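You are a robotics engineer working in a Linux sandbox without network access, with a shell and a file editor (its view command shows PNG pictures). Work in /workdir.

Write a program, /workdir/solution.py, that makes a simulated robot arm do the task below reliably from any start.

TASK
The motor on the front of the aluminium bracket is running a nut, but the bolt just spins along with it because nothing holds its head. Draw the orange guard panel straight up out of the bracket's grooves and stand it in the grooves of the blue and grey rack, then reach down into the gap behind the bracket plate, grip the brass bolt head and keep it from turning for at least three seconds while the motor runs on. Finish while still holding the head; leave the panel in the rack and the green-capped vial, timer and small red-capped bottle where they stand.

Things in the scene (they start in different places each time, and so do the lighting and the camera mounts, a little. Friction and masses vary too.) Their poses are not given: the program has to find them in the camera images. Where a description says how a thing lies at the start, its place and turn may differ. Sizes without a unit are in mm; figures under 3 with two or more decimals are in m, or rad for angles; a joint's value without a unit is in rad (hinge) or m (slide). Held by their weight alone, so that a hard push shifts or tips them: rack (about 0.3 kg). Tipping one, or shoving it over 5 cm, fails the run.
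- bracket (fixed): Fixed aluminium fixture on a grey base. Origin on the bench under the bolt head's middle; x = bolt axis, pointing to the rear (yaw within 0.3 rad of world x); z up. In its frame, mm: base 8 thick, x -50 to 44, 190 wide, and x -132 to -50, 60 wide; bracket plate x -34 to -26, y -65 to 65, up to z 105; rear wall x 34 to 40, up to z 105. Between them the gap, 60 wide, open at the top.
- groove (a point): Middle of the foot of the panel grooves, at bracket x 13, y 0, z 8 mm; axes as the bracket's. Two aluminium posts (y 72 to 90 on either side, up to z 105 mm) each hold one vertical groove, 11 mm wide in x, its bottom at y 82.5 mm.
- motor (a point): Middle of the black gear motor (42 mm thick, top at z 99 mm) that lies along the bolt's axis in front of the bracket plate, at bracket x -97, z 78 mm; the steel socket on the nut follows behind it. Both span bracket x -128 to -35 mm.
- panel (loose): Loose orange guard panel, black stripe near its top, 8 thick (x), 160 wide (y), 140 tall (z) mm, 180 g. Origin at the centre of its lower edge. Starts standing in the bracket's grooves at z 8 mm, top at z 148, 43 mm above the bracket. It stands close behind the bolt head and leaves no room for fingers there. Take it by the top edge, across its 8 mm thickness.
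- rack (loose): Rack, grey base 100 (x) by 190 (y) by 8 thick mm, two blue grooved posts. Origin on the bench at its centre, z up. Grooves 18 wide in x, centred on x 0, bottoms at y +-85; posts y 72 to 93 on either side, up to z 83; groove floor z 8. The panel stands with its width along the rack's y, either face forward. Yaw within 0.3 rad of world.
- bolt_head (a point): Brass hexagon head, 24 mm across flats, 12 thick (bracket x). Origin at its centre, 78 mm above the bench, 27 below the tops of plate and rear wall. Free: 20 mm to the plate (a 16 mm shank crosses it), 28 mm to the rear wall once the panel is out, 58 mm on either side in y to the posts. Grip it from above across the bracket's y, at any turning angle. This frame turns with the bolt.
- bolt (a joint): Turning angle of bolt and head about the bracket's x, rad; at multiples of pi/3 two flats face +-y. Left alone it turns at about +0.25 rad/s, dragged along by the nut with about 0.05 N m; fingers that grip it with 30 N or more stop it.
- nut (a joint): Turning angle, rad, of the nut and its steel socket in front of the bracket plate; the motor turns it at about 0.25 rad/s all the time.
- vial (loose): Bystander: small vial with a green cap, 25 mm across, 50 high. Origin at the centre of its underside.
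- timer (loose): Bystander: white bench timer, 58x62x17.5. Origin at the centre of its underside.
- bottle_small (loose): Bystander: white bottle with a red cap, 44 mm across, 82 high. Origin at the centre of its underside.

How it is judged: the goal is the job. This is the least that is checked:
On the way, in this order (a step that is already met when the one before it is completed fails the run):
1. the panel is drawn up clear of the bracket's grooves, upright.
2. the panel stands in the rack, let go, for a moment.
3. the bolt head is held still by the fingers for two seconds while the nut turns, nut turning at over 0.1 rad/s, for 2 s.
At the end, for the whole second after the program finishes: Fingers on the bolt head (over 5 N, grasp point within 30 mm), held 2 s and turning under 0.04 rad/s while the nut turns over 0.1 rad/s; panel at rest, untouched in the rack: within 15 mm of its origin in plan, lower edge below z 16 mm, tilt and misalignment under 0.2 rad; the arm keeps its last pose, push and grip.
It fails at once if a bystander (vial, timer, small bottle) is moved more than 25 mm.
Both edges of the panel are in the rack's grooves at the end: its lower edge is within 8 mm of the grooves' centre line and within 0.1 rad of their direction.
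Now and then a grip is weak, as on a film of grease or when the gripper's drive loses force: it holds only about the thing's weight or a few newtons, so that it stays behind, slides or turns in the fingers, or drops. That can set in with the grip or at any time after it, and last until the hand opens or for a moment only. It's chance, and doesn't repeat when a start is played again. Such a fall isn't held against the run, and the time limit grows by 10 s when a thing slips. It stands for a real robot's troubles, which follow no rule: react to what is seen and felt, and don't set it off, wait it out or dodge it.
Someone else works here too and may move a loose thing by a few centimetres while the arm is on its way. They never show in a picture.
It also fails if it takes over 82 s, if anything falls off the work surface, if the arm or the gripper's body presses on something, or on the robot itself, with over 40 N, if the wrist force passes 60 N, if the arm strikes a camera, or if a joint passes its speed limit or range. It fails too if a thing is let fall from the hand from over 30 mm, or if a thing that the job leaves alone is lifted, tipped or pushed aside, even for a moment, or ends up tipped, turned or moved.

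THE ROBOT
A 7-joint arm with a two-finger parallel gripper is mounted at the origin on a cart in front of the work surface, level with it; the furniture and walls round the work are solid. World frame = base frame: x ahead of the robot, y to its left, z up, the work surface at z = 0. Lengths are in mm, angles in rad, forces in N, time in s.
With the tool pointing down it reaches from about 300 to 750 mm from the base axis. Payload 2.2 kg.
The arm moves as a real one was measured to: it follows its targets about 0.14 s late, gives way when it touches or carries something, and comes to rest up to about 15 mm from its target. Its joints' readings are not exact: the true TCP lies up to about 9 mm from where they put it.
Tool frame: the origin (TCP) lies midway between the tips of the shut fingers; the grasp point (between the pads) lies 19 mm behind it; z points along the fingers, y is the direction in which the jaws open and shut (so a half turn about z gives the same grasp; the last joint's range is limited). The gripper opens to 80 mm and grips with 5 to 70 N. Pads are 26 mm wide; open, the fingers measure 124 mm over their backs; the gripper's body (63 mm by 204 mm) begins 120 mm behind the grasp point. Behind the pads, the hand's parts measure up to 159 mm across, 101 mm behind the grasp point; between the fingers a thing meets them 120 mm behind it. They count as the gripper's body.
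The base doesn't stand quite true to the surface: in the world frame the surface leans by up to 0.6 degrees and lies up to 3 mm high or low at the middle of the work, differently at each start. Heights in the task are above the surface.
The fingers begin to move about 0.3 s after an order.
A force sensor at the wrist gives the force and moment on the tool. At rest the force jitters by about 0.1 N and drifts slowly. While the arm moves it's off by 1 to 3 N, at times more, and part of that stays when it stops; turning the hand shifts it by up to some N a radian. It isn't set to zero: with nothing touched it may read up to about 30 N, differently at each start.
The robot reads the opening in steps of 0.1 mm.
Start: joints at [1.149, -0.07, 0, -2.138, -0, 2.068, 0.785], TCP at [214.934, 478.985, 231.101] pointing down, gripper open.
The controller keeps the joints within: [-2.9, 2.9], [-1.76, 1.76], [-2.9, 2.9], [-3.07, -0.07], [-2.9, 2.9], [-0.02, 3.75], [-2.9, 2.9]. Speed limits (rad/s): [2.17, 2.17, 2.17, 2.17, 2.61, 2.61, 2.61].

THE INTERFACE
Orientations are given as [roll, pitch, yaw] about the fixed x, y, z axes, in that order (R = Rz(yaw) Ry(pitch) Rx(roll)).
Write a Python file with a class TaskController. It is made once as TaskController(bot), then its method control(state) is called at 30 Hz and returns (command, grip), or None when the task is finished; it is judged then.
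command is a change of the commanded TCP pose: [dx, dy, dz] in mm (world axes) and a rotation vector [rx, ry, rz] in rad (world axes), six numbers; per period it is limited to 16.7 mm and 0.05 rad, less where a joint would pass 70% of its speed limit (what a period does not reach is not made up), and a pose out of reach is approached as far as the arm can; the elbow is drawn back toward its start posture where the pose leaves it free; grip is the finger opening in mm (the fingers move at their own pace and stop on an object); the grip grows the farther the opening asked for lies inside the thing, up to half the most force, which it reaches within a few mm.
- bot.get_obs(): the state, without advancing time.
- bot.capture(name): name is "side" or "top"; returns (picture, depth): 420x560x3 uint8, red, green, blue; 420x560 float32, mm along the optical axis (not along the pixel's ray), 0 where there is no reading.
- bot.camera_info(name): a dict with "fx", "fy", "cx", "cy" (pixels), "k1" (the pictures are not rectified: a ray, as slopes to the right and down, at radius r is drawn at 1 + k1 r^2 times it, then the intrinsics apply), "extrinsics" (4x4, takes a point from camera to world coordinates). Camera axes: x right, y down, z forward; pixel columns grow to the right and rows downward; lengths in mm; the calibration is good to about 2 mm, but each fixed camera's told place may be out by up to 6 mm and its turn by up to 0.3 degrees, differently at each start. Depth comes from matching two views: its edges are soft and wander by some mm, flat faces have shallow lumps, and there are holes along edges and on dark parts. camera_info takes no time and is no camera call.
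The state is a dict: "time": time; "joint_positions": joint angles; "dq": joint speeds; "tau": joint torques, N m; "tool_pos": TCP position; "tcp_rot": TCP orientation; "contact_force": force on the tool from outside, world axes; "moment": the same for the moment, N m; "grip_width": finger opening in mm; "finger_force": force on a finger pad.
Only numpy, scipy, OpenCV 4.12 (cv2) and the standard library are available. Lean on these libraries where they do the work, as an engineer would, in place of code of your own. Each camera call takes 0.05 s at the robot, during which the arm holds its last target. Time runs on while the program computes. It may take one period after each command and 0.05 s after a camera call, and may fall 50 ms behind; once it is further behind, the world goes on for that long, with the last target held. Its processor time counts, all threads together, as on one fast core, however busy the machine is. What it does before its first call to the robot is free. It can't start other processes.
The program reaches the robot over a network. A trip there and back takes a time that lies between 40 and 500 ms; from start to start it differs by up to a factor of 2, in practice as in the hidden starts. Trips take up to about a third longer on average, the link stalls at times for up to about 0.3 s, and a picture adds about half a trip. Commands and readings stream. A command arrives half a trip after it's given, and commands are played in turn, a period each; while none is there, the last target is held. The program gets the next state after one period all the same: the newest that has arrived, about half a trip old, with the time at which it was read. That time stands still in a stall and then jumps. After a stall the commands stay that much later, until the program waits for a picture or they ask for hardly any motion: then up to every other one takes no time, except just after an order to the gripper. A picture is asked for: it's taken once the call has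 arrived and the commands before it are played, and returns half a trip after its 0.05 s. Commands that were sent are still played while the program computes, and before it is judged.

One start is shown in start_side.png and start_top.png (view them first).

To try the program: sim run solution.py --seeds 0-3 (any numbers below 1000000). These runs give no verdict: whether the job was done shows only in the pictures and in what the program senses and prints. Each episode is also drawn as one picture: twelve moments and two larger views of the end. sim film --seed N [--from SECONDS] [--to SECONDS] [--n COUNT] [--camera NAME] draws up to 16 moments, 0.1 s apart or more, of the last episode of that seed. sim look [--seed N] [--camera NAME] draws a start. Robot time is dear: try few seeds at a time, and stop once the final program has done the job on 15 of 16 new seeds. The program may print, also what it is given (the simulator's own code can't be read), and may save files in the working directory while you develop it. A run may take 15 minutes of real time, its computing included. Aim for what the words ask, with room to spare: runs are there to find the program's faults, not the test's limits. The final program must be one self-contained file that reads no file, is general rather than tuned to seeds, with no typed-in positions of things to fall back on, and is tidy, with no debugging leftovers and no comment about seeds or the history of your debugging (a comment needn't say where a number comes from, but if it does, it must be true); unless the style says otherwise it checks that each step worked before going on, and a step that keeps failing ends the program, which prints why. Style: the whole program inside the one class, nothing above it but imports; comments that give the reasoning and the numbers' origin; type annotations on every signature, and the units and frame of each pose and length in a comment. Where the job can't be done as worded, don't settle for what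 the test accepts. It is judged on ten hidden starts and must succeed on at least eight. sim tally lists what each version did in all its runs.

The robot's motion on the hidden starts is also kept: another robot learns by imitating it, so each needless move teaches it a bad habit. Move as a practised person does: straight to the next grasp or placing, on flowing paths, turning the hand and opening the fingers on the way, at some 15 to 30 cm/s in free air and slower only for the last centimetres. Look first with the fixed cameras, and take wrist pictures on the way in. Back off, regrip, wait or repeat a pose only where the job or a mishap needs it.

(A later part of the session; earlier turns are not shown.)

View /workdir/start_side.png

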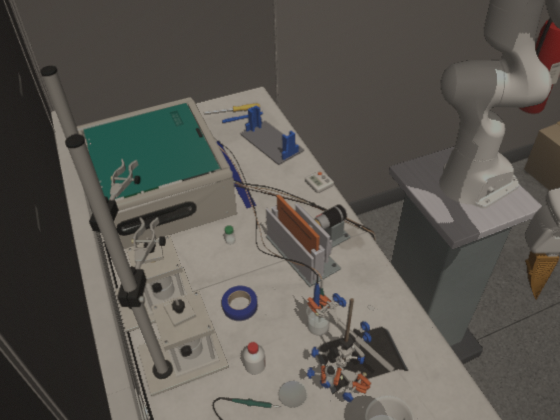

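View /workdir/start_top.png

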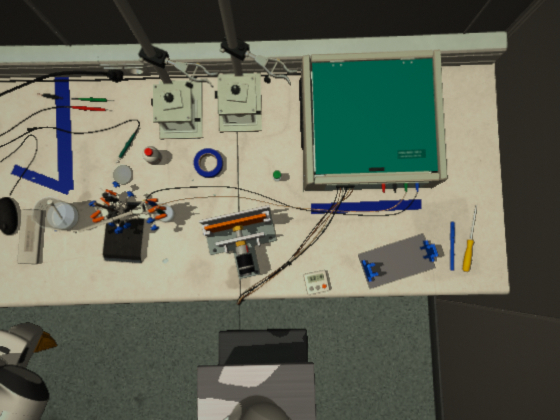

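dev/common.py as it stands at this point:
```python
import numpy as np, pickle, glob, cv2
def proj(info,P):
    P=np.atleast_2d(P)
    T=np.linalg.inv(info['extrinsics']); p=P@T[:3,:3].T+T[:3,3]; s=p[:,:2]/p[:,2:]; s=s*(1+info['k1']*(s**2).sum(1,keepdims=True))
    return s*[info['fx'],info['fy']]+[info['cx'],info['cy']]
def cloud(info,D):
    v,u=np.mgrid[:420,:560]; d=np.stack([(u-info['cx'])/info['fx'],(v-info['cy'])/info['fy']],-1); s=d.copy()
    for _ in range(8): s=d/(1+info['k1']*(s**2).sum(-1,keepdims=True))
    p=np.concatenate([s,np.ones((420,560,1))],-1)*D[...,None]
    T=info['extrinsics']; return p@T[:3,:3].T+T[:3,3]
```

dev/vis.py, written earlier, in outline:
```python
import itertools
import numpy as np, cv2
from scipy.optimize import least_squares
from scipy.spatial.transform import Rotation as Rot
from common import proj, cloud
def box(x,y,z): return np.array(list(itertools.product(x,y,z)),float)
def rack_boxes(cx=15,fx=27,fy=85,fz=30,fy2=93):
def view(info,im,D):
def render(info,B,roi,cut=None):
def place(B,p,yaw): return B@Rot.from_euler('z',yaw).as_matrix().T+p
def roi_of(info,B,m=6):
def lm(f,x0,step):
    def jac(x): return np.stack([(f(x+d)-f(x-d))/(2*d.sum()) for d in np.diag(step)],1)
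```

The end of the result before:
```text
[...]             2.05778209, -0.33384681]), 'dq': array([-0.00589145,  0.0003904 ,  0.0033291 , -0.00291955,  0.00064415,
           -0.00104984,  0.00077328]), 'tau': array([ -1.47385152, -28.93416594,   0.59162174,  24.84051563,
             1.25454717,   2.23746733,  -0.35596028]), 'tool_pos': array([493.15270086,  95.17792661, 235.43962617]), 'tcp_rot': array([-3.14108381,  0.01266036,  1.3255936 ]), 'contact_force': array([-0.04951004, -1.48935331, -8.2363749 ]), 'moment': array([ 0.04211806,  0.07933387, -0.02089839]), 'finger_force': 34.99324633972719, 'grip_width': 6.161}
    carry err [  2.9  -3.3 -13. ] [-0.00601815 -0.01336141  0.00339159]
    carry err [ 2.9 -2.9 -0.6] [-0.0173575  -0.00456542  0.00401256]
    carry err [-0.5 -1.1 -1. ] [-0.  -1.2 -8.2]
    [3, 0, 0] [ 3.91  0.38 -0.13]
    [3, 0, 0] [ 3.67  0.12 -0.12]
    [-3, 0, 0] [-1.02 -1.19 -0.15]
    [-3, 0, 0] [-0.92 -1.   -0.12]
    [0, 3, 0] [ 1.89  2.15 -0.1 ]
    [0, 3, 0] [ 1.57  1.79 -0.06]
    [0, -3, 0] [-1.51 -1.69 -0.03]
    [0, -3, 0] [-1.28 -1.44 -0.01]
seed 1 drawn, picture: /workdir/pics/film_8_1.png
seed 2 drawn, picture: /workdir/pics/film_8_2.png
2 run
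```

```bash
cd /workdir; cat > dev/v4.py <<'E'
from common import *
fs=sorted(glob.glob('data/proto_*.pkl'))
rows=[]
for f in fs:
    d=pickle.load(open(f,'rb'))
    for n in('top','side'):
        row=[]
        for k in('over','grip','lift','hover'):
            info,im,D=d['shots'][k][n]; u,v=proj(info,d['shots'][k]['obs']['tool_pos']-[0,0,60])[0].astype(int)
            im=cv2.copyMakeBorder(im,100,100,100,100,0); row.append(cv2.resize(im[v+20:v+180,u+20:u+180,::-1],None,fx=3,fy=3,interpolation=cv2.INTER_CUBIC))
        rows.append(np.hstack(row))
cv2.imwrite('dev/t.png',np.vstack(rows))
d=pickle.load(open(fs[0],'rb'))
np.set_printoptions(suppress=True,linewidth=200,precision=1)
for l in d['log'][::4]: print('%.2f %-8s'%(l['time'],l['ph']),l['cmd'],l['tool_pos']-l['cmd'],(((l['tcp_rot']-[np.pi,0,l['yaw']])+np.pi)%(2*np.pi)-np.pi)*1000,l['contact_force'],l['moment']*100,l['grip_width'],round(l['finger_force'],1))
E
python3 dev/v4.py
```

View /workdir/dev/t.png

```text
0.00 over     [215.4 479.  230.9] [-0.  0.  0.] [ 0.1  0.3 -0. ] [ 0.6 -4.3 -1.9] [-4.4  1.  -5.2] 80.497 0.0
0.68 over     [216.1 478.1 230.8] [-0.7  0.9  0.1] [ 0.1  0.3 -1.6] [ 0.5 -4.3 -1.9] [-4.7  1.  -5.1] 80.497 0.0
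0.81 over     [219.1 474.2 230.2] [-3.7  4.8  0.7] [ 0.   0.3 -8.9] [ 0.6 -4.3 -1.9] [-4.8  1.7 -6.3] 80.497 0.0
0.94 over     [225.8 465.8 228.9] [-9.9 12.9  2. ] [  0.1   0.3 -25.4] [ 0.3 -3.8 -1.9] [-2.4  4.5 -4.5] 80.497 0.0
1.07 over     [236.6 452.1 226.9] [-18.7  25.1   3.4] [  0.5   1.6 -50.9] [ 0.  -3.7 -1.5] [-1.1  6.1 -5.2] 73.52799999999999 0.0
1.21 over     [251.9 432.8 223.9] [-28.7  39.3   3.7] [  1.6   7.4 -74.2] [ 0.2 -3.6 -2.1] [ 2.5  5.6 -6.1] 60.701 0.0
1.34 over     [271.3 408.2 220.2] [-37.5  53.8   2.9] [  3.9  15.2 -97. ] [ 0.8 -3.4 -1.4] [ 5.1  6.1 -6.2] 47.874 0.0
1.48 over     [294.3 379.  215.8] [-44.5  66.6   2.8] [   8.1   18.8 -118.9] [ 1.1 -2.5 -1.7] [ 5.4  2.5 -5.2] 45.147 0.0
1.61 over     [320.1 346.4 210.9] [-49.7  76.    4.2] [  11.6   19.2 -137.8] [ 0.1 -1.2 -2.9] [ 3.8  1.6 -5.6] 45.046 0.0
1.74 over     [347.5 311.6 205.6] [-53.   81.5   6. ] [  12.8   18.  -151.7] [ 0.2 -2.8 -2.6] [ 1.8  0.1 -5.8] 45.046 0.0
1.88 over     [375.6 276.1 200.3] [-54.7  83.4   7.3] [  13.7   15.9 -159.9] [ 1.5 -2.2 -0.3] [-1.1 -2.8 -5.2] 45.046 0.0
2.01 over     [403.1 241.3 195. ] [-54.7  82.    7.7] [  14.6   13.1 -162. ] [ 1.8 -3.  -2.3] [-3.9 -5.  -4.6] 45.046 0.0
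2.14 over     [428.8 208.7 190.1] [-52.9  77.6   7.4] [  15.5    9.4 -158. ] [ 2.2 -1.  -2.5] [-6.6 -7.1 -4.2] 45.046 0.0
2.27 over     [451.9 179.5 185.7] [-50.4  70.3   7.9] [  15.1    2.6 -147.7] [ 3.7 -2.2 -1.3] [-9.3 -9.4 -4.6] 45.046 0.0
2.41 over     [471.3 154.9 182. ] [-47.6  60.8   9.9] [  11.8   -7.9 -132. ] [ 2.8 -3.  -1.2] [-11.1  -9.8  -5.1] 45.046 0.0
2.54 over     [486.5 135.6 179.1] [-44.   48.7   9. ] [   5.7  -13.5 -110.8] [ 2.4 -2.  -1.8] [-15.9  -6.8  -4.3] 45.046 0.0
2.67 over     [497.4 121.8 177. ] [-38.1  35.1   6.5] [  1.3  -9.4 -86. ] [ 3.1 -2.3 -1.2] [-16.9  -6.7  -4.4] 45.046 0.0
2.81 over     [504.  113.4 175.7] [-29.3  21.9   4.5] [ -0.7  -0.  -60.4] [ 2.7 -2.3 -1.1] [-16.1  -8.5  -4.1] 45.046 0.0
2.94 over     [507.1 109.6 175.1] [-20.4  11.3   2.4] [  0.2   4.8 -38.4] [ 2.4 -1.8 -1.6] [-11.6  -9.5  -4.3] 45.046 0.0
3.08 over     [507.8 108.7 175. ] [-12.7   2.5   0.4] [  2.1   7.7 -22. ] [ 2.8 -1.8 -2.3] [-12.5 -11.   -4.2] 45.046 0.0
3.21 over     [507.8 108.7 175. ] [-8.  -2.4 -0.9] [  3.6   9.9 -12.5] [ 3.4 -1.7 -2.6] [-10.2 -10.7  -3.9] 45.046 0.0
3.34 over     [507.8 108.7 175. ] [-6.4 -3.2 -1.3] [ 4.  11.4 -8.4] [ 2.5 -1.2 -2.1] [-7.1 -7.8 -5.4] 45.046 0.0
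3.48 over     [507.8 108.7 175. ] [-6.2 -2.4 -1.3] [ 3.8 12.1 -6.6] [ 2.7 -1.  -1.8] [-4.  -5.8 -4.3] 45.046 0.0
3.61 over     [507.8 108.7 175. ] [-6.3 -1.9 -1.1] [ 3.5 12.4 -6. ] [ 2.9 -0.8 -2.1] [-4.9 -6.1 -4.3] 45.046 0.0
3.74 overfix  [510.3 109.4 175.4] [-8.7 -2.7 -1.4] [ 3.3 12.6 -5.9] [ 2.9 -0.8 -2.1] [-4.8 -6.7 -5.8] 45.046 0.0
3.88 overfix  [514.  110.6 176. ] [-12.3  -4.   -1.9] [ 3.1 12.6 -6. ] [ 2.7 -0.7 -2.3] [-6.4 -5.6 -3.4] 45.046 0.0
4.01 overfix  [514.  110.6 176.1] [-11.   -3.5  -1.3] [ 1.5 11.8 -6.1] [ 2.2 -0.9 -2.4] [-6.9 -3.7 -3.5] 45.046 0.0
4.14 overfix  [514.  110.6 176.1] [-7.7 -2.5 -0.5] [-1.3 12.  -6.1] [ 2.9 -0.9 -1.7] [-5.5 -7.4 -4.6] 45.046 0.0
4.28 overfix  [514.  110.6 176.1] [-5.7 -2.1 -0.9] [-1.5 13.2 -6.2] [ 2.9 -1.1 -1.9] [-4.6 -6.8 -4.6] 45.046 0.0
4.41 overfix  [514.  110.6 176.1] [-5.2 -2.1 -1.5] [-0.6 14.  -6.2] [ 2.3 -1.  -1.8] [-5.5 -4.9 -3.9] 45.046 0.0
4.54 overfix  [513.6 110.7 176.2] [-4.8 -2.3 -1.8] [-0.4 14.3 -6.2] [ 2.4 -1.2 -2.1] [-6.2 -5.3 -4. ] 45.046 0.0
4.67 overfix  [513.  110.8 176.5] [-4.1 -2.5 -2. ] [-0.5 14.4 -6.3] [ 2.4 -1.3 -2.2] [-4.8 -6.  -4. ] 45.046 0.0
4.81 overfix  [513.  110.8 176.5] [-4.1 -2.4 -2. ] [-0.5 14.7 -6.2] [ 2.4 -1.1 -2. ] [-6.5 -5.4 -3.9] 45.046 0.0
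4.94 overfix  [513.  110.8 176.5] [-4.1 -2.2 -1.9] [-0.6 14.9 -5.7] [ 2.6 -1.2 -1.9] [-5.7 -5.5 -3.5] 45.046 0.0
5.08 overfix  [513.  110.8 176.5] [-4.1 -2.2 -1.9] [-0.7 15.1 -5.5] [ 2.5 -1.2 -1.9] [-5.2 -5.5 -4.6] 45.046 0.0
5.21 overfix  [513.  110.8 176.5] [-4.1 -2.2 -1.9] [-0.7 15.3 -5.7] [ 2.6 -1.2 -1.8] [-4.9 -5.4 -3.9] 45.046 0.0
5.81 down     [513.  110.8 175.5] [-4.1 -2.3 -0.7] [-0.8 15.5 -6.1] [ 2.4 -1.2 -1.8] [-4.3 -5.  -3.9] 45.046 0.0
5.94 down     [513.  110.8 169.8] [-4.1 -2.2  4.9] [-0.8 15.5 -6. ] [ 2.4 -1.2 -1.7] [-5.3 -5.7 -4.2] 45.046 0.0
6.08 down     [513.  110.8 159.1] [-4.2 -2.1 15.5] [-0.4 15.3 -6.1] [ 2.5 -1.3 -1.3] [-4.6 -4.9 -4. ] 45.046 0.0
6.21 down     [513.  110.8 145.6] [-4.3 -2.1 26.6] [ 2.3 15.  -6.2] [ 2.1 -1.  -1.3] [-6.  -3.4 -4.2] 45.046 0.0
6.34 down     [513.  110.8 133.1] [-2.2 -1.7 32.2] [ 2.1 15.  -6.1] [ 2.2 -1.2 -1.7] [-5.7 -6.4 -4. ] 45.046 0.0
6.47 down     [513.  110.8 124.7] [-0.7 -1.4 27.7] [ 2.6 15.6 -5.9] [ 3.4 -1.4 -2.3] [-4.4 -7.4 -5.2] 45.046 0.0
6.61 down     [513.  110.8 121.7] [-0.5 -1.5 16.1] [ 5.2 16.5 -5.6] [ 2.5 -1.1 -2.7] [-5.3 -6.9 -4.4] 45.046 0.0
6.74 down     [513.  110.8 121.5] [-0.6 -1.7  5. ] [ 8.4 17.4 -5.5] [ 2.7 -1.7 -2. ] [-5.5 -7.  -5.3] 45.046 0.0
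6.88 down     [513.  110.8 121.5] [-0.6 -1.8 -0.1] [10.4 17.9 -5.5] [ 3.1 -0.9 -2.3] [-4.5 -8.5 -4.4] 45.046 0.0
7.01 down     [513.  110.8 121.5] [-0.4 -1.8 -0.6] [10.2 17.6 -5.6] [ 3.  -1.1 -2. ] [-3.5 -8.4 -6.5] 45.046 0.0
7.14 down     [513.  110.8 121.5] [-0.3 -1.7 -0.6] [ 9.8 17.2 -5.7] [ 2.9 -1.1 -1.8] [-4.  -6.2 -5.3] 45.046 0.0
7.28 downfix  [512.  110.7 121.3] [ 0.8 -1.6 -0.5] [ 9.8 16.8 -5.7] [ 2.9 -1.3 -1.9] [-3.5 -7.  -5.8] 45.046 0.0
7.41 downfix  [508.4 110.4 120.7] [ 4.3 -1.2  0.1] [ 9.8 16.4 -5.7] [ 2.9 -1.3 -1.8] [-3.4 -7.5 -4.7] 45.046 0.0
7.54 downfix  [508.  110.4 120.7] [ 4.5 -1.   0.1] [10.  16.  -5.6] [ 2.7 -1.2 -1.7] [-4.2 -7.7 -4.4] 45.046 0.0
7.67 downfix  [508.  110.4 120.7] [ 3.5 -0.8 -1. ] [11.1 15.6 -4.9] [ 3.  -1.5 -1.9] [-3.9 -7.9 -5.5] 45.046 0.0
7.81 downfix  [508.  110.4 120.7] [ 2.5 -0.7 -2.1] [12.1 15.2 -4.5] [ 2.9 -1.  -1.7] [-4.2 -7.5 -5.1] 45.046 0.0
7.94 downfix  [508.  110.4 120.7] [ 2.3 -0.7 -2.3] [12.3 14.9 -4.4] [ 3.  -1.2 -1.7] [-4.1 -7.6 -5.1] 45.046 0.0
8.07 downfix  [507.5 110.2 121. ] [ 2.9 -0.5 -2.7] [12.2 14.6 -4.5] [ 3.  -1.2 -1.7] [-4.  -8.4 -5.2] 45.046 0.0
8.21 downfix  [505.6 109.5 122.2] [ 4.8  0.3 -3.9] [12.2 14.3 -4.6] [ 2.9 -1.1 -1.7] [-5.3 -7.6 -4.5] 45.046 0.0
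8.34 downfix  [505.4 109.4 122.3] [ 4.9  0.4 -4.1] [12.3 14.  -4.7] [ 3.1 -1.3 -1.6] [-4.2 -8.2 -4.1] 45.046 0.0
8.47 downfix  [505.4 109.4 122.3] [ 4.6  0.1 -4.4] [13.  13.7 -5.1] [ 2.9 -1.1 -1.9] [-4.5 -7.4 -5.1] 45.046 0.0
8.61 downfix  [505.4 109.4 122.3] [ 4.3 -0.  -4.6] [13.5 13.5 -5.4] [ 2.7 -1.  -1.8] [-5.1 -8.7 -4.5] 45.046 0.0
8.74 downfix  [505.4 109.4 122.3] [ 4.3 -0.  -4.6] [13.6 13.2 -5.4] [ 2.7 -1.2 -1.7] [-4.  -7.9 -5.3] 45.046 0.0
9.34 close    [505.4 109.4 122.3] [ 4.3  0.1 -4.7] [13.6 12.6 -5.4] [ 2.6 -1.1 -1.7] [-5.4 -7.3 -4. ] 45.046 0.0
9.47 close    [505.4 109.4 122.3] [ 4.2  0.1 -4.7] [13.6 12.6 -5.4] [ 2.7 -1.1 -1.7] [-4.1 -7.8 -4. ] 45.046 0.0
9.61 close    [505.4 109.4 122.3] [ 4.2  0.2 -4.7] [13.6 12.5 -5.3] [ 2.6 -1.  -1.6] [-3.9 -7.6 -4.8] 45.046 0.0
9.74 close    [505.4 109.4 122.3] [ 4.2  0.2 -4.7] [13.6 12.4 -5.3] [ 2.7 -1.1 -1.5] [-4.1 -7.3 -4.1] 42.824 0.0
9.88 close    [505.4 109.4 122.3] [ 4.2  0.2 -4.7] [13.6 12.2 -5.4] [ 2.7 -1.  -1.6] [-4.5 -7.6 -3.9] 30.906 0.0
10.01 close    [505.4 109.4 122.3] [ 4.3  0.3 -4.7] [13.3 12.  -5.4] [ 4.4 -0.6 -3.2] [ 17.3 -78.8  -3.8] 17.675 1.9
10.14 close    [505.4 109.4 122.3] [ 9.2  1.6 -3.3] [-3.1 12.4 -5.1] [ 5.1 -0.9 -2.8] [ 12.5 -85.5  -0.7] 6.161 35.0
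10.28 close    [505.4 109.4 122.3] [ 9.2  1.6 -3.3] [-3.1 12.3 -5.1] [ 5.7 -0.6 -3.7] [ 18.  -98.7   0.7] 6.161 35.0
10.41 close    [505.4 109.4 122.3] [ 9.2  1.6 -3.3] [-3.1 12.1 -5.2] [ 5.7 -0.6 -3.4] [ 14.9 -99.1   1.5] 6.161 35.0
10.54 close    [505.4 109.4 122.3] [ 9.2  1.6 -3.3] [-3.1 12.  -5.2] [ 5.7 -0.7 -3.3] [ 14.8 -98.5   2.5] 6.161 35.0
10.68 close    [505.4 109.4 122.3] [ 9.2  1.6 -3.3] [-3.1 11.8 -5.3] [ 5.7 -0.7 -3.1] [ 13.2 -98.2   1.7] 6.161 35.0
11.28 lift     [505.4 109.4 122.4] [ 9.2  1.6 -3.4] [-3.1 11.5 -5.4] [ 5.7 -0.7 -3. ] [ 11.1 -97.8   1.8] 6.2620000000000005 35.0
11.41 lift     [505.4 109.4 123.8] [ 9.2  1.7 -4.8] [-3.1 11.5 -5.4] [ 5.8 -0.7 -3.1] [ 10.3 -97.7   1.1] 6.2620000000000005 35.0
11.54 lift     [505.4 109.4 128.2] [ 9.2  1.7 -9.3] [-3.1 11.4 -5.4] [ 5.7 -0.7 -3. ] [ 10.3 -99.3   1.9] 6.2620000000000005 35.0
11.68 lift     [505.4 109.4 136.5] [  9.2   1.6 -17.6] [-3.1 11.3 -5.5] [ 5.9 -0.8 -3. ] [ 10.3 -97.9   1.6] 6.2620000000000005 35.0
11.81 lift     [505.4 109.4 148.6] [  9.3   1.7 -29.3] [-3.7 11.2 -5.5] [ 4.7 -0.8 -4.4] [ 10.7 -66.2   0.3] 6.161 35.0
11.94 lift     [505.4 109.4 163.6] [  9.2   1.9 -41.3] [-5.2 10.9 -5.3] [ 5.7 -0.8 -5. ] [ 19.9 -95.6  -2.2] 6.161 35.0
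12.07 lift     [505.4 109.4 180.5] [  9.    2.1 -48.7] [-6.1 10.2 -5.2] [ 5.9 -0.1 -5.7] [ 19.4 -93.9  -2.5] 6.2620000000000005 35.0
12.21 lift     [505.4 109.4 197.7] [  8.6   2.3 -50.8] [-5.7  9.3 -5.3] [ 5.2 -0.3 -3.9] [ 16.8 -84.2  -0.2] 6.2620000000000005 34.9
12.34 lift     [505.4 109.4 213.9] [  8.2   2.4 -49. ] [-5.8  8.4 -5.6] [ 5.5 -1.  -4.6] [ 15.6 -80.9  -0.5] 6.2620000000000005 34.9
12.47 lift     [505.4 109.4 227.5] [  7.7   2.4 -44.4] [-6.3  7.5 -5.8] [ 4.2 -0.6 -4.3] [ 15.1 -78.1  -0.3] 6.2620000000000005 34.9
12.61 lift     [505.4 109.4 237.8] [  7.2   2.3 -37.6] [-6.8  6.9 -6.1] [ 4.5 -0.7 -3.8] [  3.7 -78.8  -0.3] 6.2620000000000005 34.9
12.74 lift     [505.4 109.4 244.1] [  6.9   2.  -29.5] [-7.   6.5 -6.7] [ 3.9 -1.5 -3. ] [  1.7 -69.2   1.7] 6.2620000000000005 34.9
12.88 lift     [505.4 109.4 246.9] [  3.4   1.3 -21.9] [ 2.3  5.8 -6.8] [ 2.8 -1.3 -3.7] [-7.1 -0.9 -4.2] 6.161 35.0
13.01 lift     [505.4 109.4 247.3] [  1.8   1.  -15.6] [ 5.2  5.5 -6.6] [ 2.6 -1.9 -3. ] [-6.2 -5.8 -4.3] 6.161 35.0
13.14 lift     [505.4 109.4 247.3] [  1.7   1.1 -12.3] [ 5.2  5.5 -6.6] [ 2.7 -1.  -3.4] [-6.7 -5.1 -3.8] 6.161 35.0
13.28 lift     [505.4 109.4 247.3] [  1.7   1.1 -11.8] [ 5.4  5.6 -6.6] [ 2.6 -1.1 -3.8] [-5.6 -7.4 -3.1] 6.161 35.0
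13.41 lift     [505.4 109.4 247.3] [  1.6   1.  -11.9] [ 5.8  5.7 -6.6] [ 2.6 -1.3 -3.8] [-6.1 -6.8 -3.4] 6.161 35.0
13.54 carry    [505.4 109.4 247.3] [  1.6   1.  -11.9] [ 5.9  5.7 -6.6] [ 2.7 -1.1 -3.7] [-4.9 -6.1 -5.2] 6.161 35.0
14.14 carry    [505.1 107.3 247.3] [  2.    3.  -11.8] [ 5.9  5.9 -5.5] [ 2.6 -1.1 -3.8] [-5.4 -7.2 -4.9] 6.161 35.0
14.28 carry    [503.5  98.6 247. ] [  3.5  11.7 -11.5] [ 5.9  5.9 -0.8] [ 2.6 -1.  -3.8] [-5.  -7.7 -4.3] 6.161 35.0
14.41 carry    [500.2  80.5 246.4] [  6.9  28.7 -11. ] [6.5 5.8 7.2] [ 2.5 -0.5 -3.8] [-0.1 -5.9 -4.3] 6.161 35.0
14.54 carry    [495.1  52.1 245.6] [ 12.4  51.7 -10.1] [ 8.4  5.7 18.5] [ 2.7  0.2 -4.1] [ 7.9 -7.2 -4.4] 6.161 35.0
14.68 carry    [488.3  14.3 244.4] [19.8 75.3 -8.2] [10.5  4.5 30.8] [ 3.6  0.3 -3.7] [ 12.2 -12.1  -4. ] 6.161 35.0
14.81 carry    [480.2 -30.7 243.1] [26.1 94.3 -6.9] [12.4  0.7 40.3] [ 3.2 -0.1 -4.3] [  9.8 -14.5  -4.6] 6.161 35.0
14.94 carry    [471.3 -80.1 241.5] [ 29.3 106.5  -6.1] [15.2 -5.3 45.9] [ 2.5 -1.3 -4.6] [  6.5 -13.4  -4.3] 6.161 35.0
15.07 carry    [ 462.2 -130.3  240. ] [ 29.6 110.5  -5.1] [17.7 -7.2 48.5] [ 3.4 -1.5 -3.2] [ -2.4 -13.1  -5.8] 6.161 35.0
15.21 carry    [ 453.6 -178.   238.6] [ 27.2 107.3  -4.3] [19.3 -8.7 47.2] [ 2.  -2.4 -5. ] [ -9.4 -10.7  -4.1] 6.161 35.0
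15.34 carry    [ 446.1 -219.7  237.3] [22.9 98.1 -3.8] [ 19.  -11.1  42. ] [ 3.1 -3.  -5.1] [-17.9 -17.7  -4.5] 6.161 35.0
15.47 carry    [ 440.1 -253.   236.3] [16.2 84.4 -3.3] [ 12.2 -13.8  33.8] [ 2.8 -3.4 -3.2] [-24.   -8.5  -5.5] 6.161 35.0
15.61 carry    [ 435.9 -276.2  235.6] [ 7.  68.1 -3. ] [  3.  -16.4  23.7] [ 1.7 -3.1 -4.6] [-24.4   1.8  -3.4] 6.161 35.0
15.74 carry    [ 433.6 -289.4  235.2] [-0.9 48.7 -2.8] [ -0.8 -14.2  13.1] [ 1.6 -2.1 -4.7] [-25.6   6.   -3.9] 6.161 35.0
15.88 carry    [ 432.7 -294.3  235. ] [-5.7 28.7 -3.1] [ 1.3 -8.1  3.4] [ 1.6 -3.6 -3.8] [-25.9   3.3  -3.9] 6.161 35.0
16.01 carry    [ 432.6 -294.8  235. ] [-7.7 13.2 -4.2] [ 6.2 -1.9 -3.6] [ 2.4 -3.7 -3.6] [-19.8  -1.9  -5.3] 6.161 35.0
16.14 carry    [ 432.6 -294.8  235. ] [-8.1  5.3 -5.5] [10.7  2.  -6.9] [ 1.9 -3.2 -4.2] [-18.4  -2.8  -4.2] 6.161 35.0
16.27 carry    [ 432.6 -294.8  235. ] [-7.3  3.7 -6.1] [13.2  4.3 -6.8] [ 2.3 -2.1 -3.9] [-10.5  -4.8  -4.7] 6.161 35.0
16.41 carry    [ 432.6 -294.8  235. ] [-6.6  4.3 -6. ] [13.9  5.9 -4.7] [ 2.3 -2.4 -3.8] [-5.4 -6.6 -4.5] 6.161 35.0
16.54 carryfix [ 433.1 -295.1  233.9] [-6.8  4.8 -4.7] [14.2  6.9 -4.3] [ 2.1 -2.3 -3.8] [-6.3 -6.5 -4.1] 6.161 35.0
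16.68 carryfix [ 437.6 -298.3  223.8] [-11.5   7.8   5.7] [14.1  7.5 -5.2] [ 2.  -2.3 -3.8] [-7.4 -4.5 -5. ] 6.161 35.0
16.81 carryfix [ 439.  -299.3  220.8] [-12.7   8.7   8.2] [13.8  6.9 -5.6] [ 1.7 -2.1 -3.4] [-2.4  0.3 -4.2] 6.161 35.0
16.94 carryfix [ 439.  -299.3  220.8] [-10.1   7.1   3.4] [11.1  6.8 -5.5] [ 2.5 -2.3 -2.9] [-7.6 -7.9 -5.3] 6.161 35.0
17.07 carryfix [ 439.  -299.3  220.8] [-8.4  5.5 -3.7] [15.1  6.6 -5.6] [ 2.3 -2.5 -4.6] [-8.7 -7.6 -5.1] 6.161 35.0
17.21 carryfix [ 439.  -299.3  220.8] [-7.8  4.8 -7.1] [19.1  6.  -5.7] [ 2.3 -1.9 -4.4] [-8.6 -7.2 -4.6] 6.161 35.0
17.34 carryfix [ 439.  -299.3  220.9] [-7.3  4.4 -6.9] [18.7  6.5 -5.8] [ 2.4 -2.5 -4.5] [-8.4 -8.2 -4.9] 6.161 35.0
17.48 carryfix [ 439.7 -299.3  221.8] [-7.5  4.1 -7.1] [17.4  7.4 -5.9] [ 2.5 -2.2 -3.7] [-8.1 -6.8 -6.5] 6.161 35.0
17.61 carryfix [ 439.9 -299.3  222.1] [-7.5  3.9 -7.1] [16.9  7.7 -5.9] [ 2.1 -2.2 -3.9] [-7.5 -5.7 -4.3] 6.161 35.0
17.74 carryfix [ 439.9 -299.3  222.1] [-7.   3.8 -6.5] [15.9  8.4 -6. ] [ 2.2 -1.8 -3.9] [-6.8 -5.8 -5. ] 6.161 35.0
17.88 carryfix [ 439.9 -299.3  222.1] [-6.4  3.8 -6. ] [15.   9.1 -5.9] [ 2.4 -2.1 -3.6] [-6.7 -6.7 -5.1] 6.161 35.0
18.01 carryfix [ 439.9 -299.3  222.1] [-6.3  3.8 -5.8] [14.8  9.3 -5.9] [ 2.2 -2.  -3.8] [-5.3 -4.5 -3.8] 6.161 35.0
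18.61 step     [ 440.6 -299.3  222.1] [-7.   3.6 -5.7] [14.7  9.6 -6. ] [ 2.2 -2.2 -3.8] [-5.8 -6.7 -4. ] 6.161 35.0
18.74 step     [ 442.9 -299.3  222.1] [-9.4  3.6 -5.7] [14.7  9.6 -5.9] [ 2.2 -2.2 -3.7] [-6.3 -4.9 -3.8] 6.161 35.0
18.88 step     [ 442.9 -299.3  222.1] [-9.   3.9 -5.6] [14.3  9.5 -5.7] [ 2.  -2.4 -3.6] [-6.1 -2.1 -4.7] 6.161 35.0
19.01 step     [ 442.9 -299.3  222.1] [-7.5  4.2 -5.2] [13.2  9.9 -4.6] [ 2.3 -2.6 -3.7] [-5.5 -6.1 -4.6] 6.161 35.0
19.14 step     [ 442.9 -299.3  222.1] [-6.7  4.2 -5.3] [13.2 10.1 -4.1] [ 2.4 -2.7 -3.8] [-6.3 -6.2 -4.6] 6.161 35.0
19.27 step     [ 443.  -299.3  222.1] [-6.7  4.  -5.5] [13.6 10.2 -4.4] [ 2.5 -2.6 -3.9] [-6.9 -5.3 -5. ] 6.161 35.0
19.41 step     [ 445.8 -299.3  222.1] [-9.6  3.8 -5.5] [13.8 10.2 -4.8] [ 2.5 -2.5 -3.9] [-7.  -4.9 -5. ] 6.161 35.0
19.54 step     [ 445.9 -299.3  222.1] [-9.5  3.8 -5.4] [13.5 10.3 -5. ] [ 2.2 -2.8 -4. ] [-6.4 -1.8 -4.6] 6.161 35.0
19.68 step     [ 445.9 -299.3  222.1] [-8.   3.9 -5.2] [12.7 10.6 -4.1] [ 1.8 -2.5 -3.6] [-5.6 -6.1 -4.5] 6.161 35.0
19.81 step     [ 445.9 -299.3  222.1] [-6.8  4.  -5.3] [12.6 10.8 -3.1] [ 2.4 -2.7 -3.9] [-5.3 -6.1 -4. ] 6.161 35.0
19.94 step     [ 445.9 -299.3  222.1] [-6.4  3.8 -5.6] [13.  10.8 -3.2] [ 2.2 -2.5 -4. ] [-6.6 -4.9 -5.3] 6.161 35.0
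20.07 step     [ 443.6 -299.3  222.1] [-4.1  3.6 -5.6] [13.2 10.9 -3.5] [ 2.  -2.6 -4. ] [-6.6 -4.2 -4.4] 6.161 35.0
20.21 step     [ 442.9 -299.3  222.1] [-3.5  3.5 -5.6] [13.2 11.  -3.8] [ 2.1 -2.4 -3.9] [-5.6 -5.5 -4.7] 6.161 35.0
20.34 step     [ 442.9 -299.3  222.1] [-3.9  2.9 -5.6] [13.3 11.1 -5. ] [ 2.3 -2.3 -4.1] [-6.8 -4.5 -5.3] 6.161 35.0
20.48 step     [ 442.9 -299.3  222.1] [-4.4  2.2 -5.6] [13.4 11.2 -6. ] [ 2.4 -2.4 -4.1] [-7.8 -4.8 -5.6] 6.161 35.0
20.61 step     [ 442.9 -299.3  222.1] [-4.5  2.  -5.6] [13.4 11.3 -6.3] [ 2.4 -2.5 -3.9] [-6.1 -4.2 -4.6] 6.161 35.0
20.74 step     [ 441.4 -299.3  222.1] [-3.   2.1 -5.6] [13.5 11.5 -6.1] [ 2.4 -2.5 -3.8] [-4.9 -5.1 -4.7] 6.161 35.0
20.88 step     [ 439.9 -299.3  222.1] [-1.4  2.2 -5.6] [13.6 11.6 -5.9] [ 2.3 -2.6 -3.9] [-5.1 -5.7 -4.3] 6.161 35.0
21.01 step     [ 439.9 -299.3  222.1] [-1.7  1.8 -5.6] [13.7 11.7 -5.9] [ 2.5 -2.2 -3.7] [-5.5 -5.8 -5.2] 6.161 35.0
21.14 step     [ 439.9 -299.3  222.1] [-2.3  0.9 -5.6] [13.7 11.7 -6.2] [ 2.3 -2.6 -4.1] [-7.8 -4.8 -5.5] 6.161 35.0
21.27 step     [ 439.9 -299.3  222.1] [-2.6  0.5 -5.6] [13.8 11.8 -6.4] [ 2.5 -2.4 -4. ] [-6.4 -4.7 -4.8] 6.161 35.0
21.41 step     [ 439.9 -298.7  222.1] [-2.5 -0.1 -5.6] [13.8 11.9 -6.2] [ 2.5 -2.5 -3.9] [-6.5 -4.2 -4.7] 6.161 35.0
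21.54 step     [ 439.9 -296.3  222.1] [-2.4 -2.3 -5.6] [13.8 11.9 -6. ] [ 2.5 -2.3 -3.9] [-5.1 -5.7 -4.8] 6.161 35.0
21.68 step     [ 439.9 -296.3  222.1] [-2.2 -1.9 -5.6] [13.8 11.8 -5.4] [ 2.3 -2.5 -3.8] [-8.2 -4.2 -5.1] 6.161 35.0
21.81 step     [ 439.9 -296.3  222.1] [-1.4 -0.7 -5.5] [13.5 11.6 -3.2] [ 2.5 -2.1 -3.6] [-5.  -5.8 -5.8] 6.161 35.0
21.94 step     [ 439.9 -296.3  222.1] [-0.9 -0.1 -5.5] [13.5 11.5 -1.9] [ 2.2 -2.3 -3.8] [-4.6 -6.2 -4.6] 6.161 35.0
22.07 step     [ 439.9 -296.2  222.1] [-1.  -0.2 -5.5] [13.5 11.6 -2. ] [ 2.3 -2.3 -3.8] [-4.1 -5.8 -4.2] 6.161 35.0
22.21 step     [ 439.9 -293.4  222.1] [-1.1 -3.2 -5.5] [13.5 11.6 -2.5] [ 2.3 -2.3 -3.9] [-5.6 -6.3 -5.1] 6.161 35.0
22.34 step     [ 439.9 -293.3  222.1] [-1.  -3.2 -5.5] [13.5 11.5 -2.4] [ 2.1 -2.5 -3.7] [-8.4 -3.6 -4.1] 6.161 35.0
22.48 step     [ 439.9 -293.3  222.1] [-0.3 -2.1 -5.5] [13.3 11.2 -0.4] [ 2.5 -2.3 -3.7] [-4.5 -6.1 -5.3] 6.161 35.0
22.61 step     [ 439.9 -293.3  222.1] [ 0.4 -1.2 -5.5] [13.2 11.1  1.4] [ 2.3 -2.  -3.6] [-3.5 -5.6 -4.3] 6.161 35.0
22.74 step     [ 439.9 -293.3  222.1] [ 0.4 -1.1 -5.5] [13.2 11.1  1.6] [ 2.2 -2.2 -3.7] [-4.9 -5.8 -4.2] 6.161 35.0
22.88 step     [ 439.9 -295.7  222.1] [ 0.3  1.1 -5.5] [13.2 11.2  1.2] [ 2.3 -2.1 -3.5] [-4.5 -5.7 -4.3] 6.161 35.0
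23.01 step     [ 439.9 -296.3  222.1] [ 0.2  1.6 -5.5] [13.2 11.2  0.8] [ 2.4 -2.  -3.5] [-2.5 -5.7 -4.4] 6.161 35.0
23.14 step     [ 439.9 -296.3  222.1] [-0.4  0.8 -5.5] [13.2 11.2 -1. ] [ 2.3 -2.2 -3.8] [-5.3 -4.6 -3.6] 6.161 35.0
23.27 step     [ 439.9 -296.3  222.1] [-1.  -0.2 -5.5] [13.2 11.2 -3.2] [ 2.3 -2.3 -3.7] [-6.9 -4.1 -5.5] 6.161 35.0
23.41 step     [ 439.9 -296.3  222.1] [-1.2 -0.5 -5.5] [13.3 11.3 -3.8] [ 2.4 -2.4 -3.7] [-6.7 -4.7 -4.8] 6.161 35.0
23.54 step     [ 439.9 -297.8  222.1] [-1.1  1.2 -5.5] [13.3 11.3 -3.5] [ 2.4 -2.1 -3.7] [-6.3 -5.6 -5. ] 6.161 35.0
23.68 step     [ 439.9 -299.3  222.1] [-1.   2.8 -5.5] [13.3 11.3 -3.2] [ 2.4 -2.2 -3.7] [-5.5 -5.6 -5.5] 6.161 35.0
23.81 step     [ 439.9 -299.3  222.1] [-1.4  2.2 -5.5] [13.3 11.4 -4.4] [ 2.5 -2.5 -3.8] [-3.6 -5.6 -5.8] 6.161 35.0
23.94 step     [ 439.9 -299.3  222.1] [-2.2  1.1 -5.5] [13.3 11.3 -5.9] [ 2.6 -2.2 -4. ] [-7.9 -4.6 -5.4] 6.161 35.0
24.07 step     [ 439.9 -299.3  222.1] [-2.5  0.5 -5.5] [13.4 11.4 -6.4] [ 2.2 -2.3 -4. ] [-7.6 -4.7 -4. ] 6.161 35.0
```

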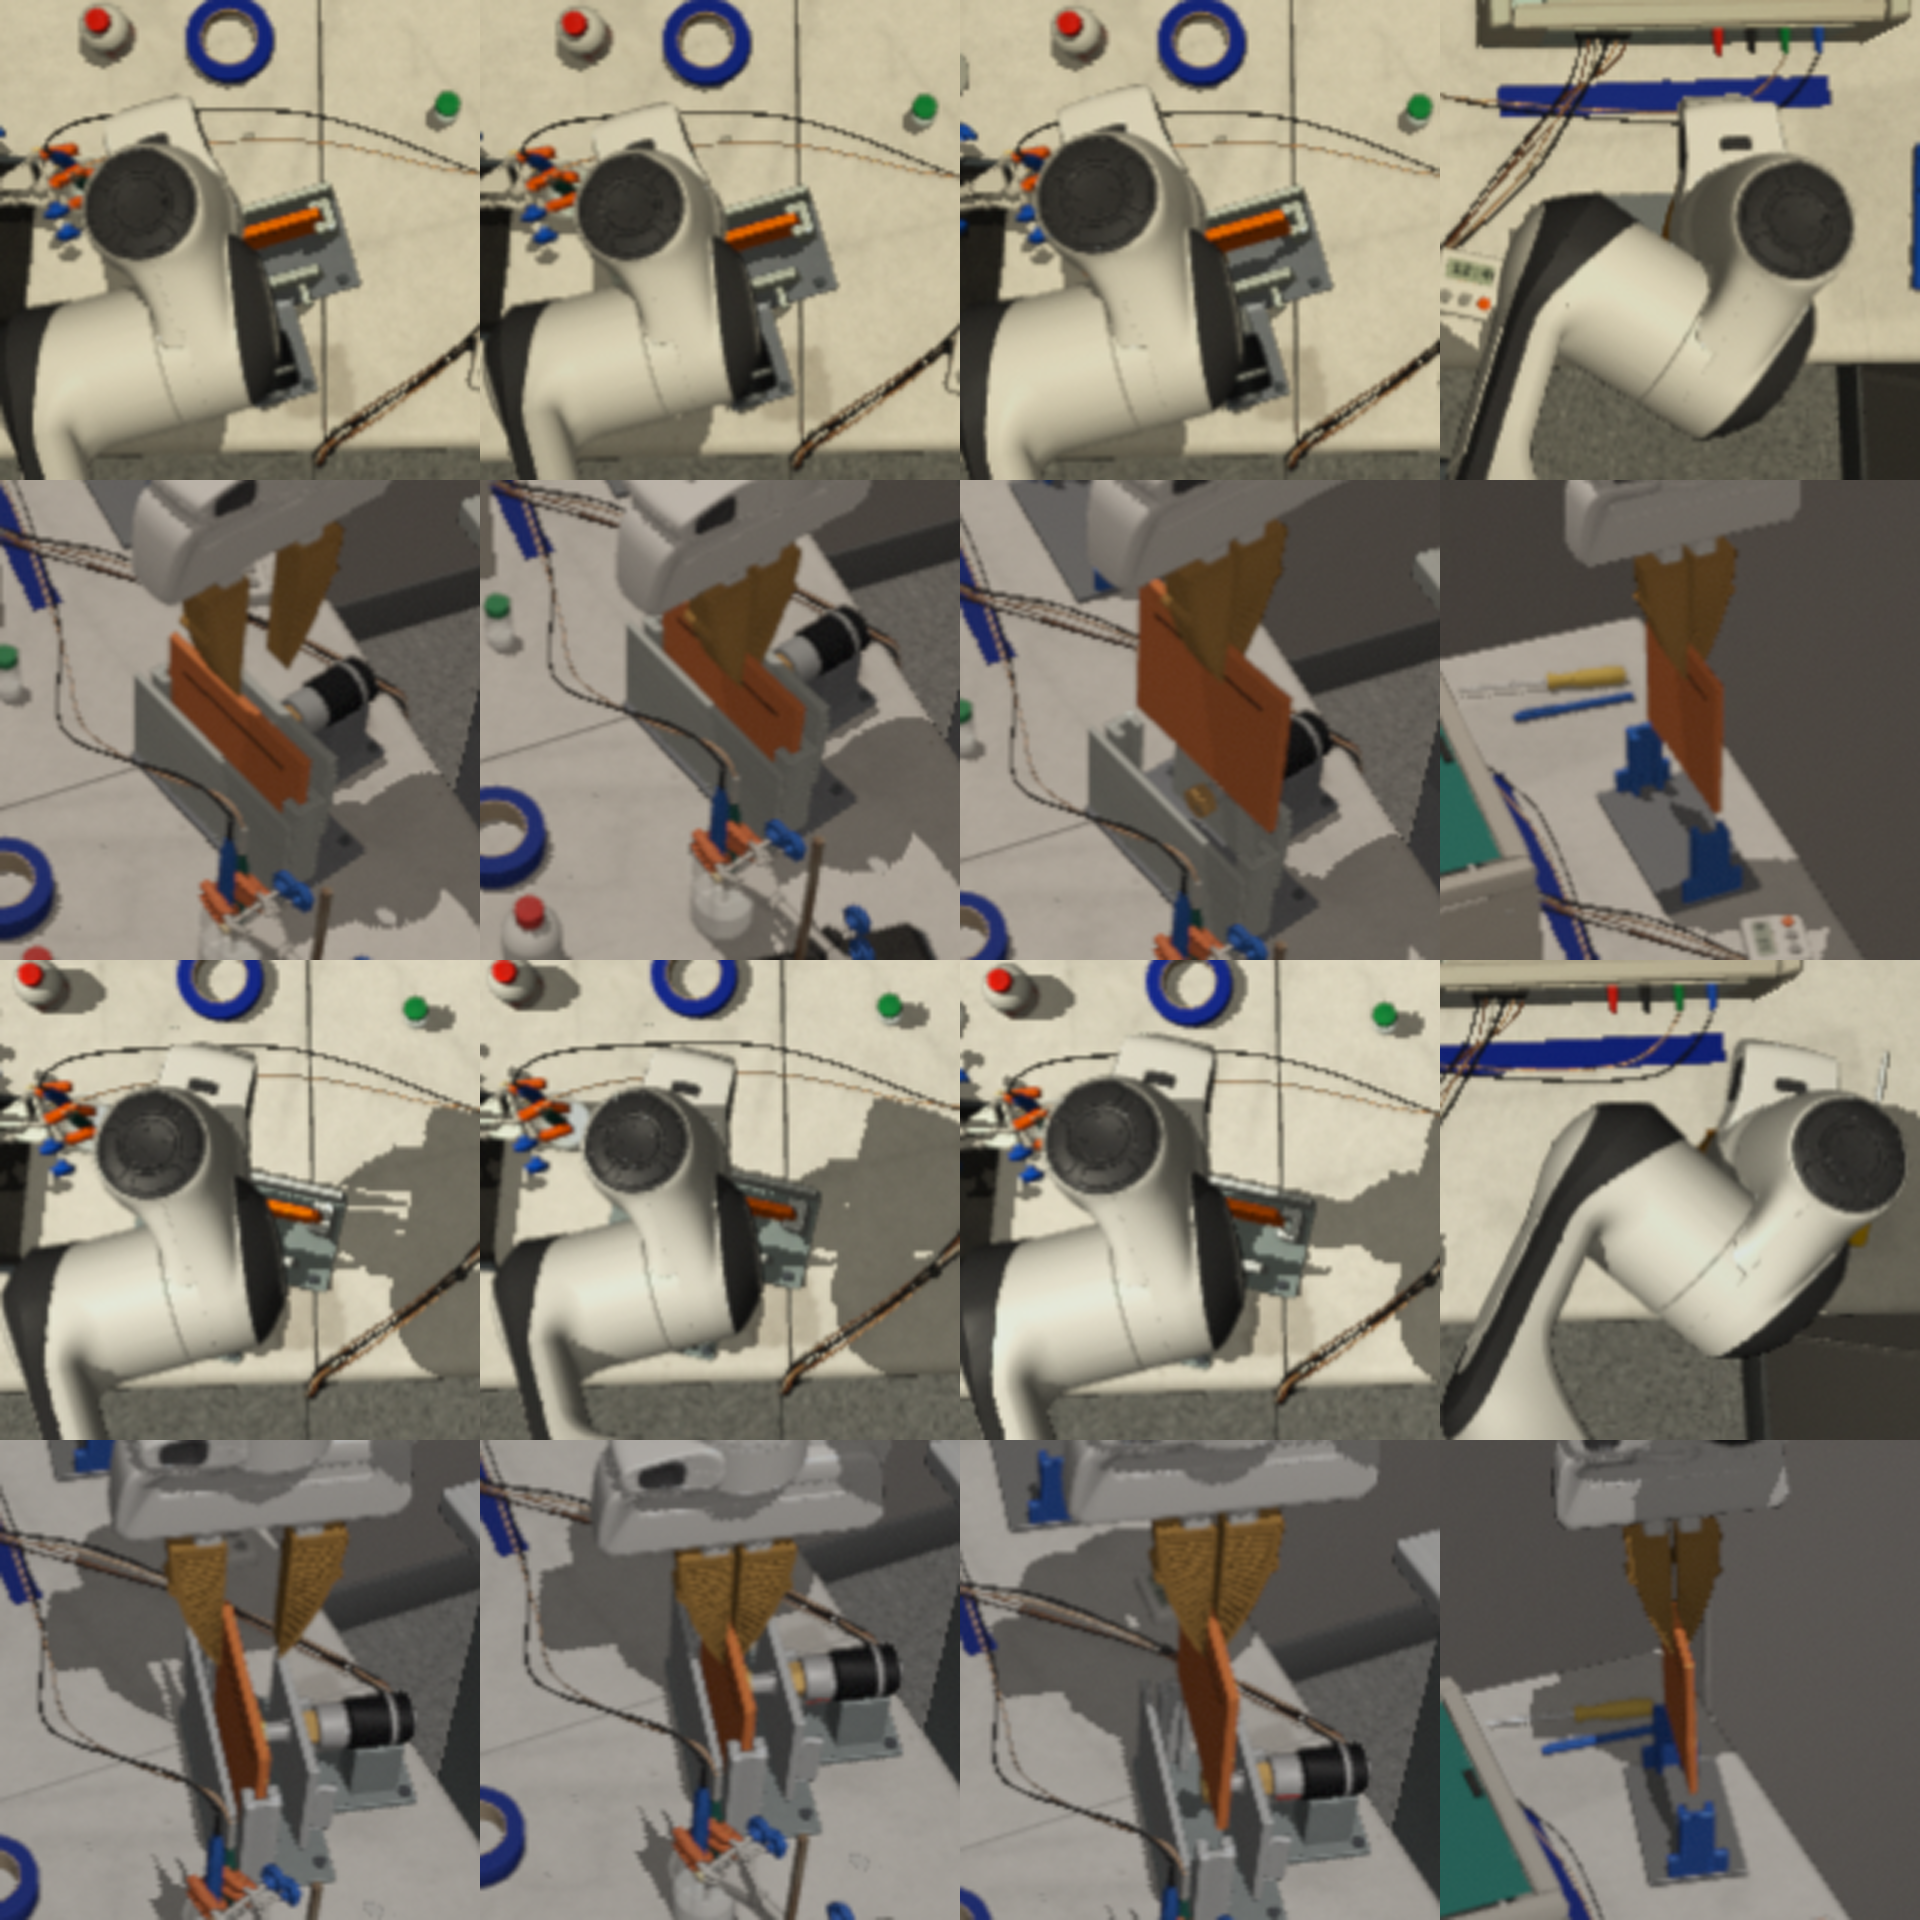

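```bash
cd /workdir; cat > dev/t2.py <<'E'
from common import *
from vis import *
np.set_printoptions(suppress=True,linewidth=200,precision=2)
S=[]
for f in sorted(glob.glob('data/cap_*.pkl')):
    d=pickle.load(open(f,'rb')); 
    for k in(0,1): S.append({n:(d[n+'_info'],*d[n][k]) for n in('top','side')})
for f in sorted(glob.glob('data/proto_*.pkl')): S.append(pickle.load(open(f,'rb'))['shots']['start'])
tiles=[]
for i,s in enumerate(S):
    o=[];t=[]
    for n in('top','side'):
        info,im,D=s[n]; P=cloud(info,D); m=(abs(P[...,2])<20)&(D>0)&(P[...,0]>360)&(P[...,0]<900)&(abs(P[...,1])<650)
        m=cv2.erode(m.astype(np.uint8),np.ones((5,5)))>0
        p=P[m]; A=np.c_[(p[:,:2]-[500,-100])/1000,np.ones(len(p))]
        r=least_squares(lambda c:A@c-p[:,2],np.zeros(3),lambda c:A,loss='cauchy',f_scale=4); o+=[r.x]
        res=P[...,2]-((P[...,:2]-[500,-100])/1000@r.x[:2]+r.x[2]); h=cv2.applyColorMap(np.clip(cv2.blur(res*m,(5,5))*14+128,0,255).astype(np.uint8),cv2.COLORMAP_TURBO); h[~m]=0; t.append(h)
    print(o[0],o[1],o[0]-o[1])
    if i in(0,1,2,4): tiles.append(np.vstack(t))
cv2.imwrite('dev/t.png',np.hstack(tiles))
E
python3 dev/t2.py
```

View /workdir/dev/t.png

```text
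[0.03 4.15 3.26] [-3.81  5.88 -3.62] [ 3.84 -1.73  6.88]
[-0.95  4.76  3.57] [-3.94  6.29 -3.76] [ 2.99 -1.53  7.33]
[-11.39   2.54  -0.7 ] [-9.48 -3.67  3.16] [-1.91  6.21 -3.86]
[-10.77   2.68  -0.81] [-9.82 -4.43  3.46] [-0.95  7.11 -4.27]
[ 6.85 -1.95  2.81] [10.04 -4.26  2.62] [-3.19  2.31  0.19]
[ 8.01 -1.71  2.63] [ 9.79 -5.21  2.8 ] [-1.78  3.49 -0.18]
[ 2.68  7.42 -3.05] [ 4.91  8.59 -6.97] [-2.23 -1.18  3.92]
[ 2.08  7.93 -2.84] [ 5.72  9.3  -7.12] [-3.63 -1.37  4.27]
[-10.32  -0.71   1.87] [-9.3  -0.58  2.52] [-1.03 -0.13 -0.65]
[-9.64 -0.26  1.55] [-8.05 -0.44  2.4 ] [-1.59  0.18 -0.85]
[-1.75  7.97 -4.71] [1.22 9.55 1.65] [-2.97 -1.57 -6.36]
[-2.77  8.26 -4.69] [1.12 9.59 1.51] [-3.89 -1.33 -6.21]
[-11.39   2.54  -0.7 ] [-10.36  -3.2    3.1 ] [-1.03  5.74 -3.8 ]
[ 2.68  7.42 -3.05] [ 5.25  9.25 -7.15] [-2.57 -1.84  4.11]
```

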